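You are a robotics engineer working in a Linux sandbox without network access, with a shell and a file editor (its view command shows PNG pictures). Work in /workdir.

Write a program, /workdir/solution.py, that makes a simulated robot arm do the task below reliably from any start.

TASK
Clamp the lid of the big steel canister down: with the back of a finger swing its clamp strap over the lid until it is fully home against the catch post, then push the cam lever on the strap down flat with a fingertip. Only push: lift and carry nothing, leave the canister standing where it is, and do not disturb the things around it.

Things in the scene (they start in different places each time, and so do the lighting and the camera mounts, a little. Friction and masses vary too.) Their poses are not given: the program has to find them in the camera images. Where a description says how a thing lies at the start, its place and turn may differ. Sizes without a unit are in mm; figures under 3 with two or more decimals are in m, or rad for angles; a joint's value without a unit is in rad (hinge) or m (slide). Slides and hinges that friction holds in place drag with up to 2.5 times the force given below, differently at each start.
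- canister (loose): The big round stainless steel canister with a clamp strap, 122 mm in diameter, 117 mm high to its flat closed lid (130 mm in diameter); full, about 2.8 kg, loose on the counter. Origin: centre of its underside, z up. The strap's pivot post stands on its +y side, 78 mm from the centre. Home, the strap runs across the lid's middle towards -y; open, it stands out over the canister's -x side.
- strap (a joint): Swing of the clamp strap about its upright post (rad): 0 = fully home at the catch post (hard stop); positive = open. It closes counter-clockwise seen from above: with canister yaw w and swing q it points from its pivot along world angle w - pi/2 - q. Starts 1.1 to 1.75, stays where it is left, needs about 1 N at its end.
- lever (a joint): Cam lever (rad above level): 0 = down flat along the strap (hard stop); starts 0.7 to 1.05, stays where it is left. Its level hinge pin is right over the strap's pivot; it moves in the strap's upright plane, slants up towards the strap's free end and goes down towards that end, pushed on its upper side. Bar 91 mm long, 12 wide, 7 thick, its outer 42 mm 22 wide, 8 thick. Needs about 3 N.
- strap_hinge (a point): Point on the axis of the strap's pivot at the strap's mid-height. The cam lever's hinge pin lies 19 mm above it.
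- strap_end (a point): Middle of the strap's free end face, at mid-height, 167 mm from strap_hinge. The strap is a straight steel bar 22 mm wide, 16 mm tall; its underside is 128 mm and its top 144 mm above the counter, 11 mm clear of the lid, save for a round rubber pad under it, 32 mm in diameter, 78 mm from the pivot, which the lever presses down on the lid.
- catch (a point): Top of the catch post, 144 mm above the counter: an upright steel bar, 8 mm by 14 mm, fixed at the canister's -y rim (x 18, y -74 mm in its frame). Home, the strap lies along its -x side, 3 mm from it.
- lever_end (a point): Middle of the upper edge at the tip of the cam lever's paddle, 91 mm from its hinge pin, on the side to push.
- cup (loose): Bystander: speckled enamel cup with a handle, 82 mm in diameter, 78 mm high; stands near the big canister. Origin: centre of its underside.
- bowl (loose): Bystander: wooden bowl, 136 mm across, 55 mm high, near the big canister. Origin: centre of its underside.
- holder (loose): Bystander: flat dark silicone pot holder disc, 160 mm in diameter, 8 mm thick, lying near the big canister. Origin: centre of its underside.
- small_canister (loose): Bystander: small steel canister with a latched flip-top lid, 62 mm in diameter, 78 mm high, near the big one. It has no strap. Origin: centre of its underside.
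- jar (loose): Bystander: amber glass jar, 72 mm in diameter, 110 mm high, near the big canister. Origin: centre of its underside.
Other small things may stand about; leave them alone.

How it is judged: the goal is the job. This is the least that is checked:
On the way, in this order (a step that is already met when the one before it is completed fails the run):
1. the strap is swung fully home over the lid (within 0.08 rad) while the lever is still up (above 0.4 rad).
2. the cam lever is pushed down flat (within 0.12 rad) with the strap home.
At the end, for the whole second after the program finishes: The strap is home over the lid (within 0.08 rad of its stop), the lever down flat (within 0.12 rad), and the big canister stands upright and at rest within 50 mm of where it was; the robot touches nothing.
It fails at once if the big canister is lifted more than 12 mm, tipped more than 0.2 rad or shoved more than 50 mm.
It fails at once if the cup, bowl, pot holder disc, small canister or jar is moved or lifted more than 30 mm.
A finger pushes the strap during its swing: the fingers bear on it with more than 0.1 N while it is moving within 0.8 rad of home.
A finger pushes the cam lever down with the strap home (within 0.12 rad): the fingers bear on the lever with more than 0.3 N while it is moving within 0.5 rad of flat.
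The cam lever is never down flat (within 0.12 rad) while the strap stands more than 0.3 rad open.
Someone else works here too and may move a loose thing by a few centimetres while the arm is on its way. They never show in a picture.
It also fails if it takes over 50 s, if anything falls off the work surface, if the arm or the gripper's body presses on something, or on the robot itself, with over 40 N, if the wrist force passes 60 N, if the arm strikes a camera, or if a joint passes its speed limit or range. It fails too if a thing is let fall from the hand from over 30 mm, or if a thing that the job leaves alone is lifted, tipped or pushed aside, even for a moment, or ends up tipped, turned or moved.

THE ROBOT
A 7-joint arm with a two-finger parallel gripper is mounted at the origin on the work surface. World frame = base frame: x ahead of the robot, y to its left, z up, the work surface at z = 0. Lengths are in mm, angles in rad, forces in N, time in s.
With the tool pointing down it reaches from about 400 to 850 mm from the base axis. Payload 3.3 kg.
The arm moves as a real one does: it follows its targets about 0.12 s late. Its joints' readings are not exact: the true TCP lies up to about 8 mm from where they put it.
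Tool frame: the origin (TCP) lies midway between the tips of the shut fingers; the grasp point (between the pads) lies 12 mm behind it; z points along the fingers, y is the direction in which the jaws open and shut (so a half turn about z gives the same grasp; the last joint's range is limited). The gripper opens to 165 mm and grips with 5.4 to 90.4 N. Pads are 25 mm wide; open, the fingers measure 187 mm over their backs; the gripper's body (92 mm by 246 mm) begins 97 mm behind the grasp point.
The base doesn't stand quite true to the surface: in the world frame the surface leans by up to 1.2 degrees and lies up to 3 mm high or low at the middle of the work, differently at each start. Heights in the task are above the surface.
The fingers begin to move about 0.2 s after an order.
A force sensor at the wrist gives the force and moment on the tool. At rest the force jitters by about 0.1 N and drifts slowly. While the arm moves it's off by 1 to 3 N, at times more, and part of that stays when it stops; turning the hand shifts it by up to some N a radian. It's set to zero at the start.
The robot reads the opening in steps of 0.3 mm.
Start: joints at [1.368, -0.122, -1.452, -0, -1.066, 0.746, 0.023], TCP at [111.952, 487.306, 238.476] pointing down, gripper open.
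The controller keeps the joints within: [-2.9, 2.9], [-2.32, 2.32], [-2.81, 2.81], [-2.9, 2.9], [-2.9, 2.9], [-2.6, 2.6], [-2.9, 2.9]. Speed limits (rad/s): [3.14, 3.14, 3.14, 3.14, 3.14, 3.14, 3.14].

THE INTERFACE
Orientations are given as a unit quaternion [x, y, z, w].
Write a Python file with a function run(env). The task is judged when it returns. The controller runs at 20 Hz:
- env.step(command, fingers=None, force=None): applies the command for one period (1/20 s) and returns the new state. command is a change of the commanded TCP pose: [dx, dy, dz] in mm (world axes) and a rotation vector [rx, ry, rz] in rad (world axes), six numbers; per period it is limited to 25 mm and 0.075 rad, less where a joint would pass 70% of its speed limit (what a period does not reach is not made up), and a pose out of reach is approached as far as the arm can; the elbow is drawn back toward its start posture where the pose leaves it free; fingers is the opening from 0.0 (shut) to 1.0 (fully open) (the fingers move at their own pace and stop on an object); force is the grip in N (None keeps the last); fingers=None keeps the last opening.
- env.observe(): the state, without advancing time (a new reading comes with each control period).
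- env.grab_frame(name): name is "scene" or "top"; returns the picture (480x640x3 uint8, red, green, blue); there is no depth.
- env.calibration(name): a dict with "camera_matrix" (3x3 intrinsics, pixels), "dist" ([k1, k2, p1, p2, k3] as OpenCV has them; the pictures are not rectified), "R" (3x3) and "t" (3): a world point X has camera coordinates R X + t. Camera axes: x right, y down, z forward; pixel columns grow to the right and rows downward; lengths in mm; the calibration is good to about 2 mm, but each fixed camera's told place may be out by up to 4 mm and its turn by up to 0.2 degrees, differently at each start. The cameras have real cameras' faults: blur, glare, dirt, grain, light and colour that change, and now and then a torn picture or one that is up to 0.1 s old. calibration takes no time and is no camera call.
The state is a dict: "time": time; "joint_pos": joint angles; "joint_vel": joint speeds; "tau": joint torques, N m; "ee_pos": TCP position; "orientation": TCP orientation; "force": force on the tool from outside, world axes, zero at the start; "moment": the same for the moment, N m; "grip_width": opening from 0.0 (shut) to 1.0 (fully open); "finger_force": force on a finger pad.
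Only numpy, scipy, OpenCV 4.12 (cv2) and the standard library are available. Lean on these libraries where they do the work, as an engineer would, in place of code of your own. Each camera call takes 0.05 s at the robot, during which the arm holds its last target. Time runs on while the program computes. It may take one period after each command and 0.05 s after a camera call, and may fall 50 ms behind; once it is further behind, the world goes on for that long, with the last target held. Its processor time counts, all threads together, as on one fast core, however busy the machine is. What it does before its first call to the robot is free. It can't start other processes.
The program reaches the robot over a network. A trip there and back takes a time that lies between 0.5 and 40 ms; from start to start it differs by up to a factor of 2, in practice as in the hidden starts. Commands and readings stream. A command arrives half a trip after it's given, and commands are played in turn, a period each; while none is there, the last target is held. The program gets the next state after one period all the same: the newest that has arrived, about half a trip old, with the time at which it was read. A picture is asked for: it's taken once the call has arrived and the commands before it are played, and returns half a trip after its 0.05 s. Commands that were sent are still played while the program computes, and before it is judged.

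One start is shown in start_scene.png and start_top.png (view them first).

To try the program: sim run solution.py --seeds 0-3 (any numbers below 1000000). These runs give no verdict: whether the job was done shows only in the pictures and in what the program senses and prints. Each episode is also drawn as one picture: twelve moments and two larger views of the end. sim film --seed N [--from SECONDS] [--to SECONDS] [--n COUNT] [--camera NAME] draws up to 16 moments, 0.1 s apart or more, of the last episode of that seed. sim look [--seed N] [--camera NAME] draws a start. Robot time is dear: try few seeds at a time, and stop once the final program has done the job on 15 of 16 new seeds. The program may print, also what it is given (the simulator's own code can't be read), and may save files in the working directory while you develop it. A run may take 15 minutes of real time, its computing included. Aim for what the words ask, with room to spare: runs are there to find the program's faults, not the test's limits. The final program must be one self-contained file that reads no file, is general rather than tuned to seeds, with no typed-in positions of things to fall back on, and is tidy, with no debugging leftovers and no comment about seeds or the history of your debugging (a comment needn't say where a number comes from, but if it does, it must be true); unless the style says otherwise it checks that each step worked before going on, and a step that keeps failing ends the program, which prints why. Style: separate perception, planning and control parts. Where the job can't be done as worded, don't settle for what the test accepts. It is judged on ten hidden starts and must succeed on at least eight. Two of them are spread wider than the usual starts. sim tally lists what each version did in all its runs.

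View /workdir/start_scene.png

View /workdir/start_top.png

```bash
cd /workdir; ls -la; sim --help; nproc; python3 -V
```

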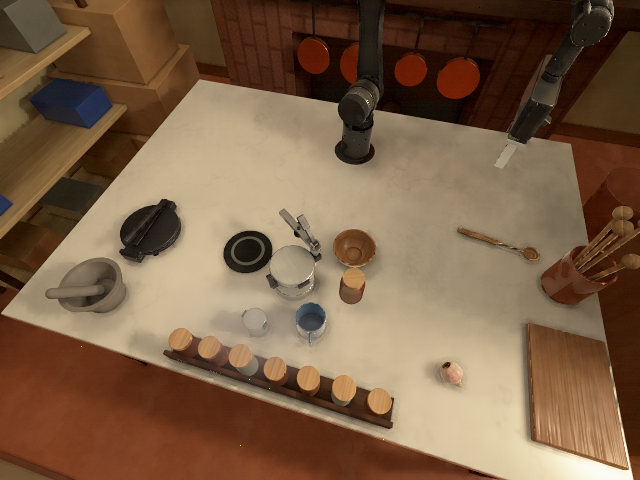

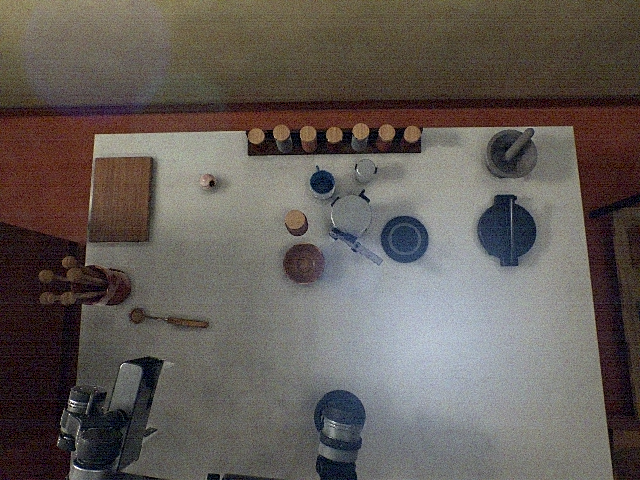

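```text
total 1076
drwxr-xr-x  3 agent agent   4096 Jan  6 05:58 .
drwxr-xr-x 23 root  root    4096 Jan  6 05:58 ..
drwxr-xr-x  2 agent agent   4096 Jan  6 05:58 pics
-rw-r--r--  1 agent agent 404037 Jan  1  1970 start_scene.png
-rw-r--r--  1 agent agent 683685 Jan  1  1970 start_top.png
usage: sim [-h] {run,look,film,tally} ...

positional arguments:
  {run,look,film,tally}

options:
  -h, --help            show this help message and exit
4
Python 3.13.15
```

```bash
cd /workdir; sim run --help; sim look --help; sim film --help; ls pics; sim tally
python3 -c "
import cv2
a=cv2.imread('start_scene.png')[190:350,210:390];b=cv2.imread('start_top.png')[140:300,270:450]
import numpy as np
cv2.imwrite('z.png',cv2.resize(np.hstack([a,b]),None,fx=4,fy=4,interpolation=cv2.INTER_CUBIC))"; python3 -c "import matplotlib"; pip list
```

View /workdir/z.png

```text
usage: sim run [-h] [--seeds SEEDS] [--film] program

positional arguments:
  program

options:
  -h, --help     show this help message and exit
  --seeds SEEDS
  --film
usage: sim look [-h] [--seed SEED] [--camera CAMERA]

options:
  -h, --help       show this help message and exit
  --seed SEED
  --camera CAMERA
usage: sim film [-h] [--seed SEED] [--from START] [--to STOP] [--n N]
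                [--camera CAMERA]

options:
  -h, --help       show this help message and exit
  --seed SEED
  --from START
  --to STOP
  --n N
  --camera CAMERA
no runs yet
Traceback (most recent call last):
  File "<string>", line 1, in <module>
    import matplotlib
ModuleNotFoundError: No module named 'matplotlib'
bash: pip: command not found
```

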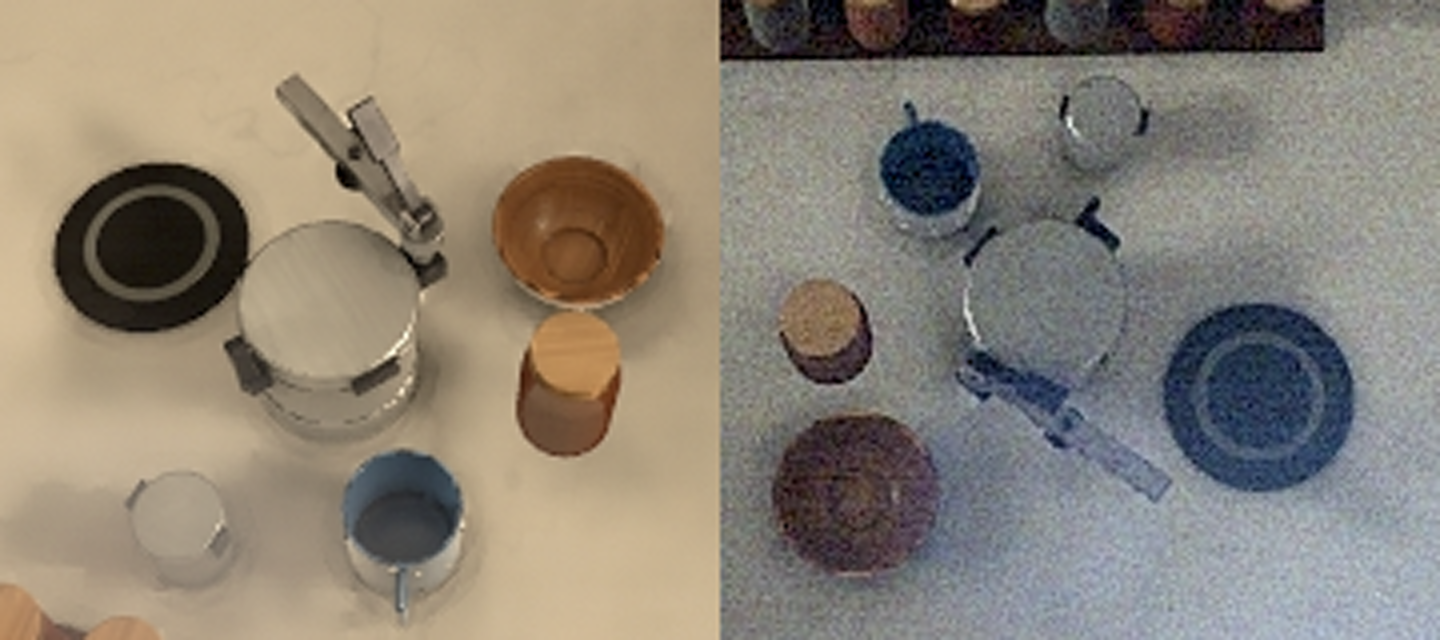

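```bash
cd /workdir; mkdir -p data; cat > cap.py <<'E'
import numpy as np, pickle, time, os
def run(env):
    d={'cal':{n:env.calibration(n) for n in('scene','top')},'s':env.observe()}
    d['scene']=[];d['top']=[]
    for i in range(8):
        for n in('scene','top'): d[n].append(env.grab_frame(n))
    print(env.observe()); print(d['cal'])
    pickle.dump(d,open('data/c%d.pkl'%time.time_ns(),'wb'))
E
time sim run cap.py --seeds 0-1; ls data pics; sim look --seed 2; ls pics
```

```text
seed 0: ran (2.16 s)
  peaks (forces smoothed over 0.04 s; joint_speed as a share of its limit): {'wrist_N': 0.09, 'joint_speed': 0.0}
  printed:
    {'time': 0.8583, 'joint_pos': array([ 1.3685581 , -0.12010109, -1.45451553,  0.00175033, -1.06720146,
            0.74381467,  0.02328039]), 'joint_vel': array([ 5.38333333e-04,  3.13810943e-04,  1.58546181e-03, -7.70557821e-05,
            1.30505981e-03,  2.00638961e-03,  1.85214274e-03]), 'tau': array([ 1.71930390e-01, -2.28931449e+01,  2.65339764e+01, -1.18021184e+00,
            2.47176723e+00,  2.05245625e-01,  1.16617823e-02]), 'ee_pos': array([110.80170504, 486.8018115 , 235.83580371]), 'orientation': array([-6.23212416e-01,  7.82049793e-01, -5.77548142e-04, -2.01793801e-03]), 'force': array([-0.01211668, -0.27700124,  0.01822176]), 'moment': array([-0.00130578,  0.00013504, -0.00055527]), 'finger_force': 0.0, 'grip_width': 0.9990135560396999}
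    {'scene': {'camera_matrix': array([[328.8,   0. , 319.5],
           [  0. , 328.8, 239.5],
           [  0. ,   0. ,   1. ]]), 'dist': array([-0.0076,  0.0103,  0.    ,  0.    ,  0.    ]), 'R': array([[-0.27784606,  0.96049153,  0.01604942],
           [ 0.80676415,  0.24238092, -0.53887205],
           [-0.52147211, -0.13677538, -0.84223472]]), 't': array([ 122.34158612, -355.59719805, 1357.36903831])}, 'top': {'camera_matrix': array([[431.4       ,   0.        , 329.14666667],
           [  0.        , 430.93333333, 240.1       ],
           [  0.        ,   0.        ,   1.        ]]), 'dist': array([-5.457e-02,  6.415e-02,  2.800e-04, -1.000e-05, -2.073e-02]), 'R': array([[-0.00588867, -0.99993758, -0.00949544],
           [-0.98598769,  0.00738907, -0.16665434],
           [ 0.1667141 ,  0.00838102, -0.98596966]]), 't': array([  13.51377584,  563.03266982, 1323.30647123])}}
seed 1: ran (2.15 s)
  peaks (forces smoothed over 0.04 s; joint_speed as a share of its limit): {'wrist_N': 0.07, 'joint_speed': 0.0}
  printed:
    {'time': 0.85, 'joint_pos': array([ 1.37000770e+00, -1.20114167e-01, -1.45449421e+00,  1.62710631e-05,
           -1.06714415e+00,  7.43840117e-01,  2.24245116e-02]), 'joint_vel': array([ 2.12918542e-04, -1.68360179e-04, -5.41270675e-05,  1.11367144e-03,
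           -5.66819999e-04,  1.63089908e-03, -3.48098067e-04]), 'tau': array([ -0.4087266 , -22.48331912,  26.52636603,  -1.89916135,
             2.55362865,   0.07545921,  -0.03337506]), 'ee_pos': array([110.92131922, 486.81145196, 235.89389021]), 'orientation': array([-0.62395384,  0.78145892, -0.00120335, -0.00145202]), 'force': array([-0.09263699,  0.04167291,  0.10000621]), 'moment': array([-0.00197543,  0.00919465,  0.00777144]), 'finger_force': 0.0, 'grip_width': 0.9990135560396999}
    {'scene': {'camera_matrix': array([[328.8,   0. , 319.5],
           [  0. , 328.8, 239.5],
           [  0. ,   0. ,   1. ]]), 'dist': array([-0.0076,  0.0103,  0.    ,  0.    ,  0.    ]), 'R': array([[-0.21854116,  0.97579421,  0.00808879],
           [ 0.80318428,  0.1845783 , -0.56641492],
           [-0.55419742, -0.11728818, -0.82408052]]), 't': array([  80.74138503, -355.99551698, 1338.33116314])}, 'top': {'camera_matrix': array([[431.4       ,   0.        , 329.14666667],
           [  0.        , 430.93333333, 240.1       ],
           [  0.        ,   0.        ,   1.        ]]), 'dist': array([-5.457e-02,  6.415e-02,  2.800e-04, -1.000e-05, -2.073e-02]), 'R': array([[-0.02000103, -0.99979818, -0.00188814],
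           [-0.98721806,  0.02004796, -0.15810939],
           [ 0.15811533, -0.00129835, -0.9874198 ]]), 't': array([  34.74068152,  562.58594502, 1350.04839768])}}
2 run
data:
c1799215135851530121.pkl
c1799215135878912888.pkl

pics:
picture: /workdir/pics/look_1.png
look_1.png

real	0m13.040s
user	0m0.029s
sys	0m0.013s
```

```bash
cd /workdir; sed -i '/print(env/d' cap.py; sim run cap.py --seeds 2-15 | grep -c ran; ls -la data
cat > mont.py <<'E'
import pickle,glob,cv2,numpy as np
fs=sorted(glob.glob('data/c*.pkl'))
for n in('scene','top'):
    T=[]
    for f in fs:
        d=pickle.load(open(f,'rb'));c=d['cal'][n]
        im=np.mean(d[n],0).astype(np.uint8)[...,::-1]
        p=c['camera_matrix']@(c['R']@np.array([580,-50,60])+c['t']);u,v=(p[:2]/p[2]).astype(int)
        T.append(cv2.resize(im[v-100:v+100,u-125:u+125],None,fx=2,fy=2,interpolation=cv2.INTER_CUBIC))
    cv2.imwrite('m_%s.png'%n,np.vstack([np.hstack(T[i:i+4]) for i in range(0,16,4)]))
E
python3 mont.py
```

View /workdir/m_scene.png

View /workdir/m_top.png

```text
14
total 230472
drwxr-xr-x 2 agent agent     4096 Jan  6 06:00 .
drwxr-xr-x 4 agent agent     4096 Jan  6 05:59 ..
-rw-r--r-- 1 agent agent 14747895 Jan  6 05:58 c1799215135851530121.pkl
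-rw-r--r-- 1 agent agent 14747895 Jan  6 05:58 c1799215135878912888.pkl
-rw-r--r-- 1 agent agent 14747895 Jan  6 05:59 c1799215165207788886.pkl
-rw-r--r-- 1 agent agent 14747895 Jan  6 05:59 c1799215167176533689.pkl
-rw-r--r-- 1 agent agent 14747895 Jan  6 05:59 c1799215167945194319.pkl
-rw-r--r-- 1 agent agent 14747895 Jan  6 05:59 c1799215168404395690.pkl
-rw-r--r-- 1 agent agent 14747895 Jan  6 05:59 c1799215179288403914.pkl
-rw-r--r-- 1 agent agent 14747895 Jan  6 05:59 c1799215181956368392.pkl
-rw-r--r-- 1 agent agent 14747895 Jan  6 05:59 c1799215182119431083.pkl
-rw-r--r-- 1 agent agent 14747895 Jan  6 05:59 c1799215182154281131.pkl
-rw-r--r-- 1 agent agent 14747895 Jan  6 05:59 c1799215196094167982.pkl
-rw-r--r-- 1 agent agent 14747895 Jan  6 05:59 c1799215197060388869.pkl
-rw-r--r-- 1 agent agent 14747895 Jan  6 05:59 c1799215197319078484.pkl
-rw-r--r-- 1 agent agent 14747895 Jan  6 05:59 c1799215199275456836.pkl
-rw-r--r-- 1 agent agent 14747895 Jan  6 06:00 c1799215207638936536.pkl
-rw-r--r-- 1 agent agent 14747895 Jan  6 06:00 c1799215209415669834.pkl
```

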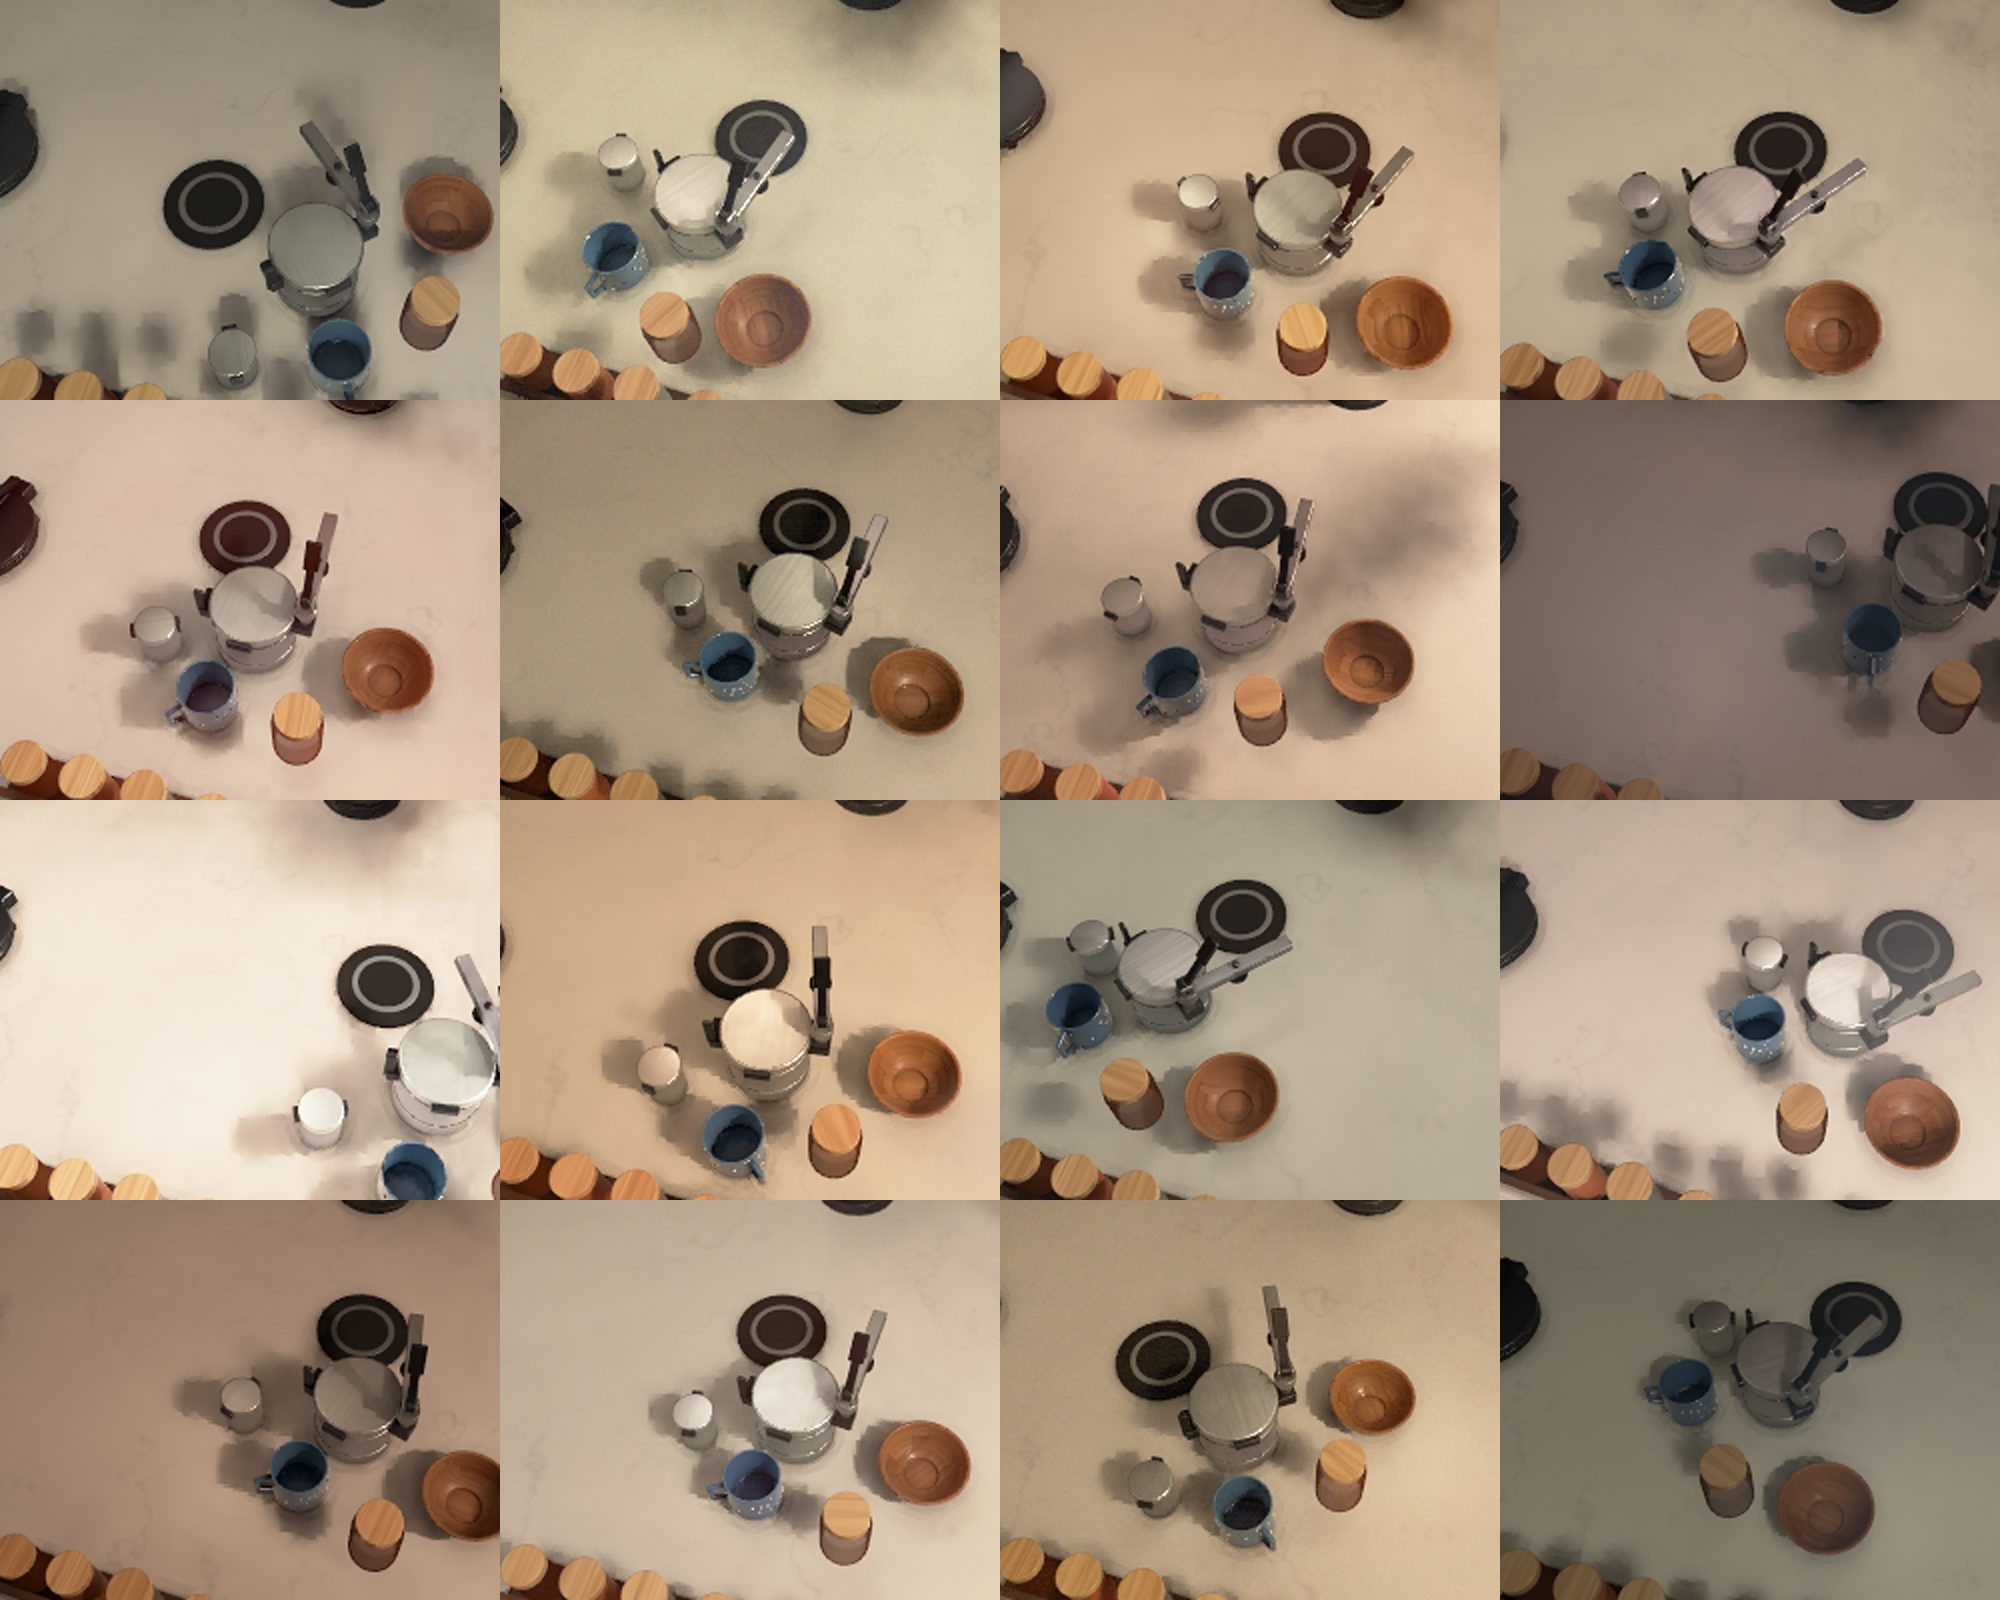

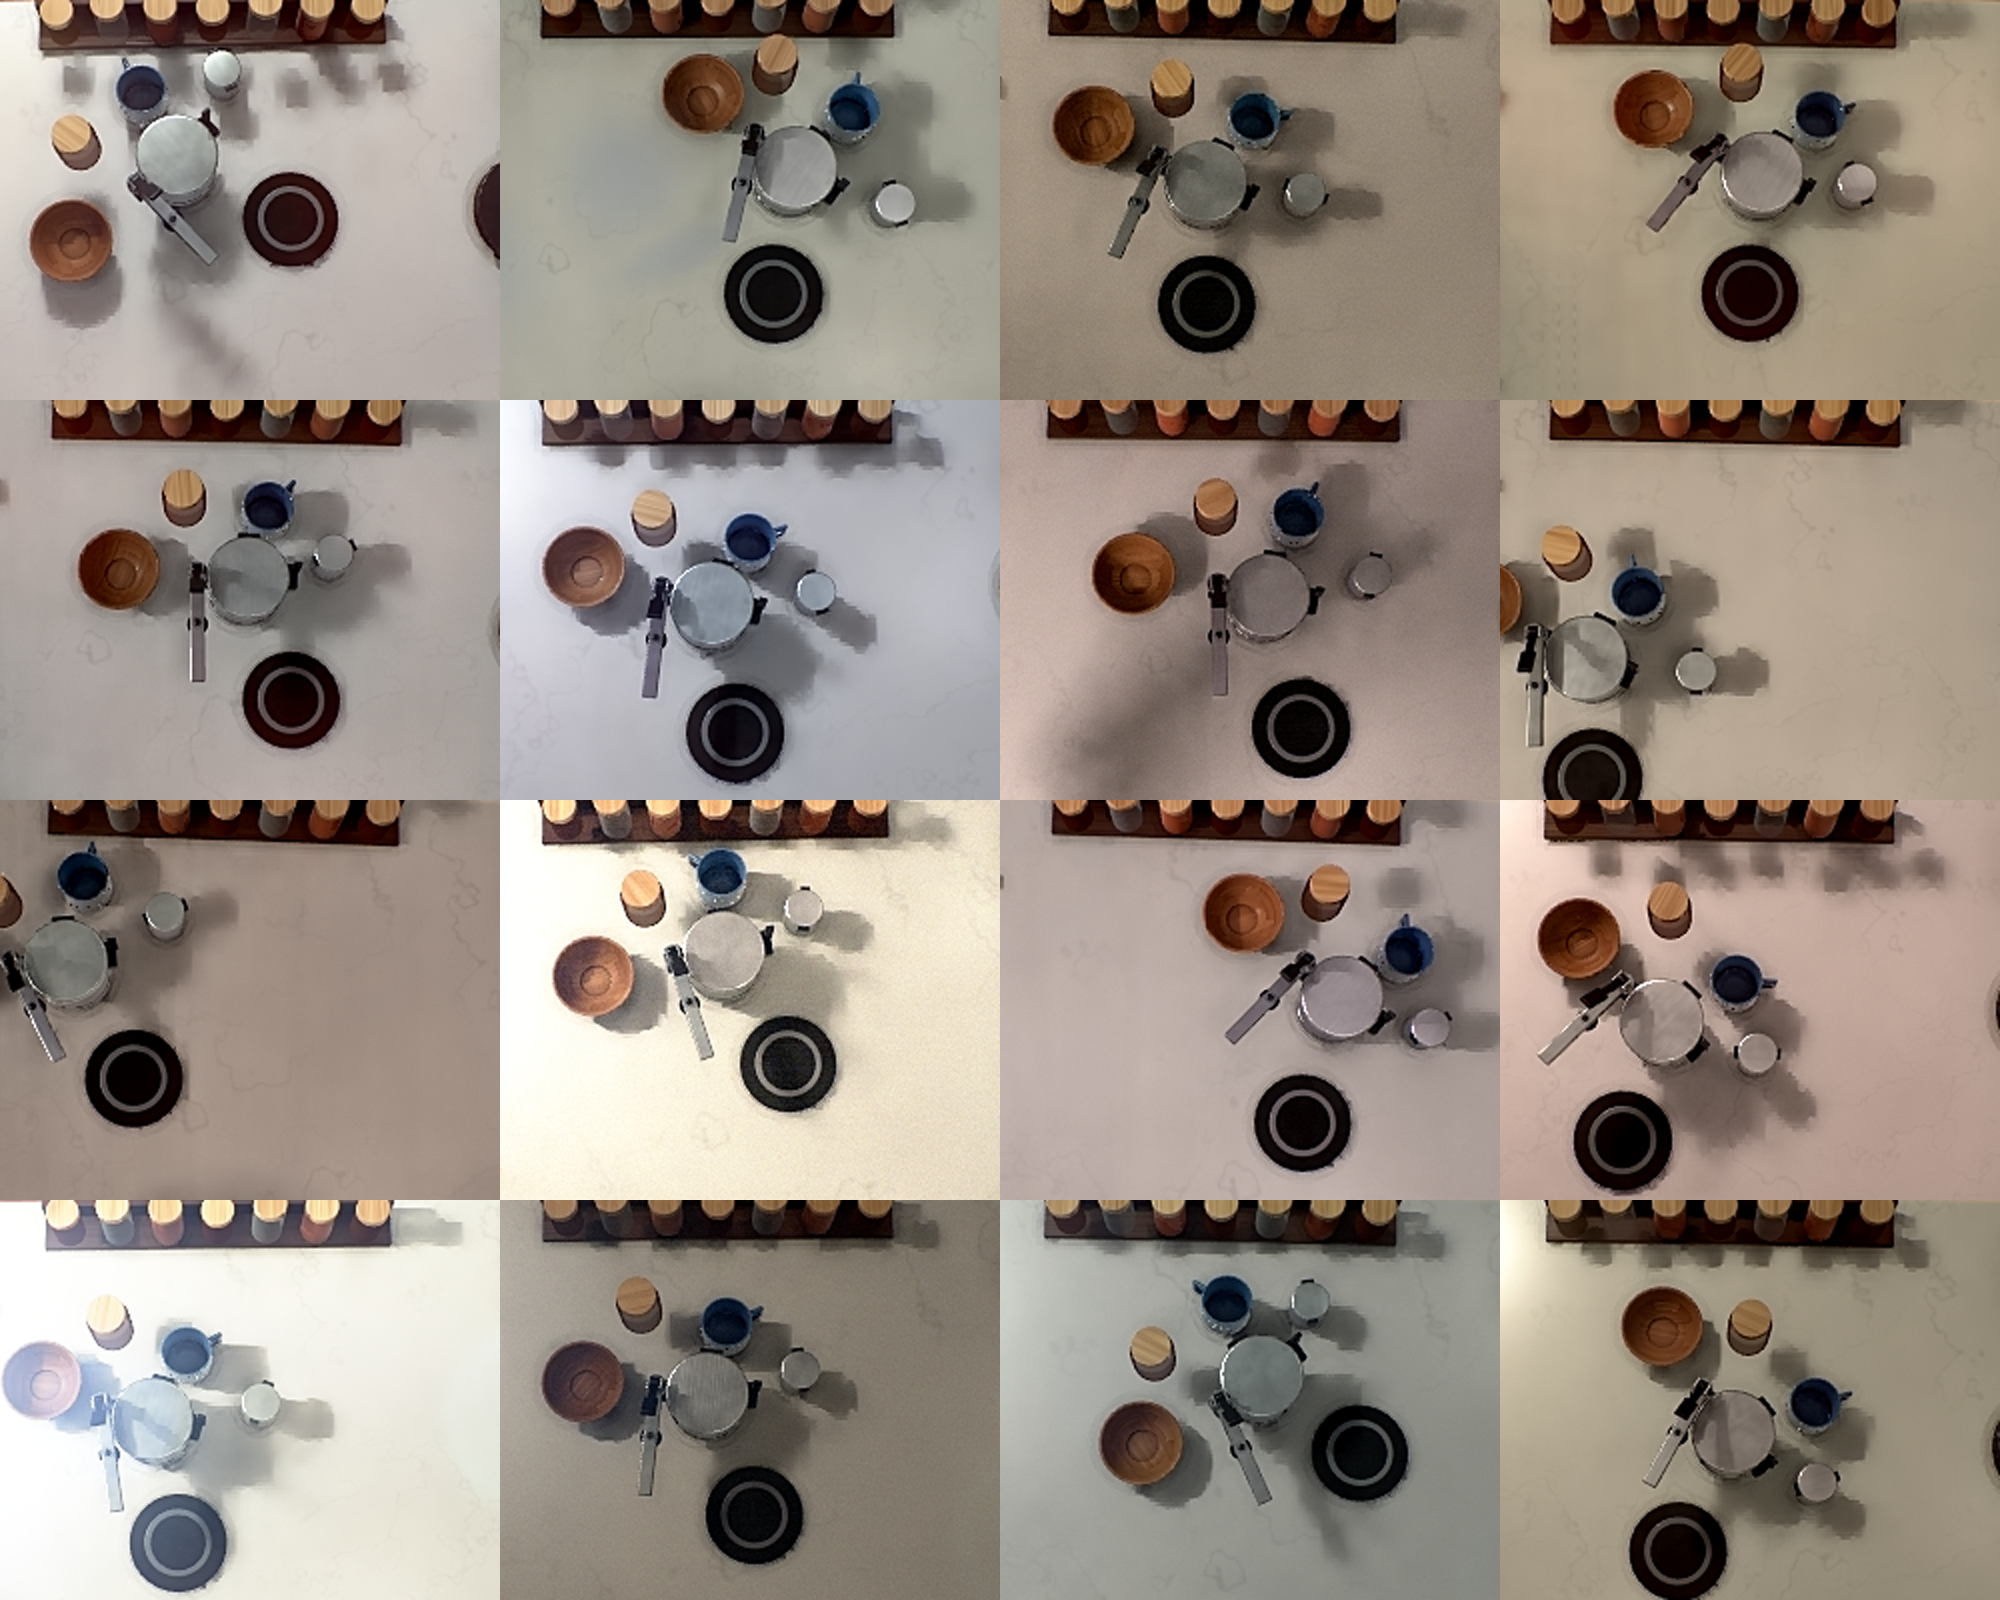

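```bash
cd /workdir; python3 -c "
import cv2,numpy as np
a=cv2.imread('m_scene.png');b=cv2.imread('m_top.png')
T=[a[130:290,1670:1880],a[1030-100:1030+60,690:900],a[910:1070,1100:1310],b[110:270,1630:1840],b[910:1070,620:830],b[920:1080,1210:1420]]
T[1]=a[920:1110,670:880];T[0]=a[110:300,1670:1880];T[2]=a[880:1070,1100:1310]
T=[cv2.resize(t,None,fx=3,fy=3,interpolation=cv2.INTER_CUBIC) for t in T]
cv2.imwrite('z.png',np.vstack([np.hstack(T[:3]),np.hstack(T[3:])]))"; sim look --seed 2 --camera foo
```

View /workdir/z.png

View /workdir/pics/look_1.png

```text
refused: cameras: scene, top
```

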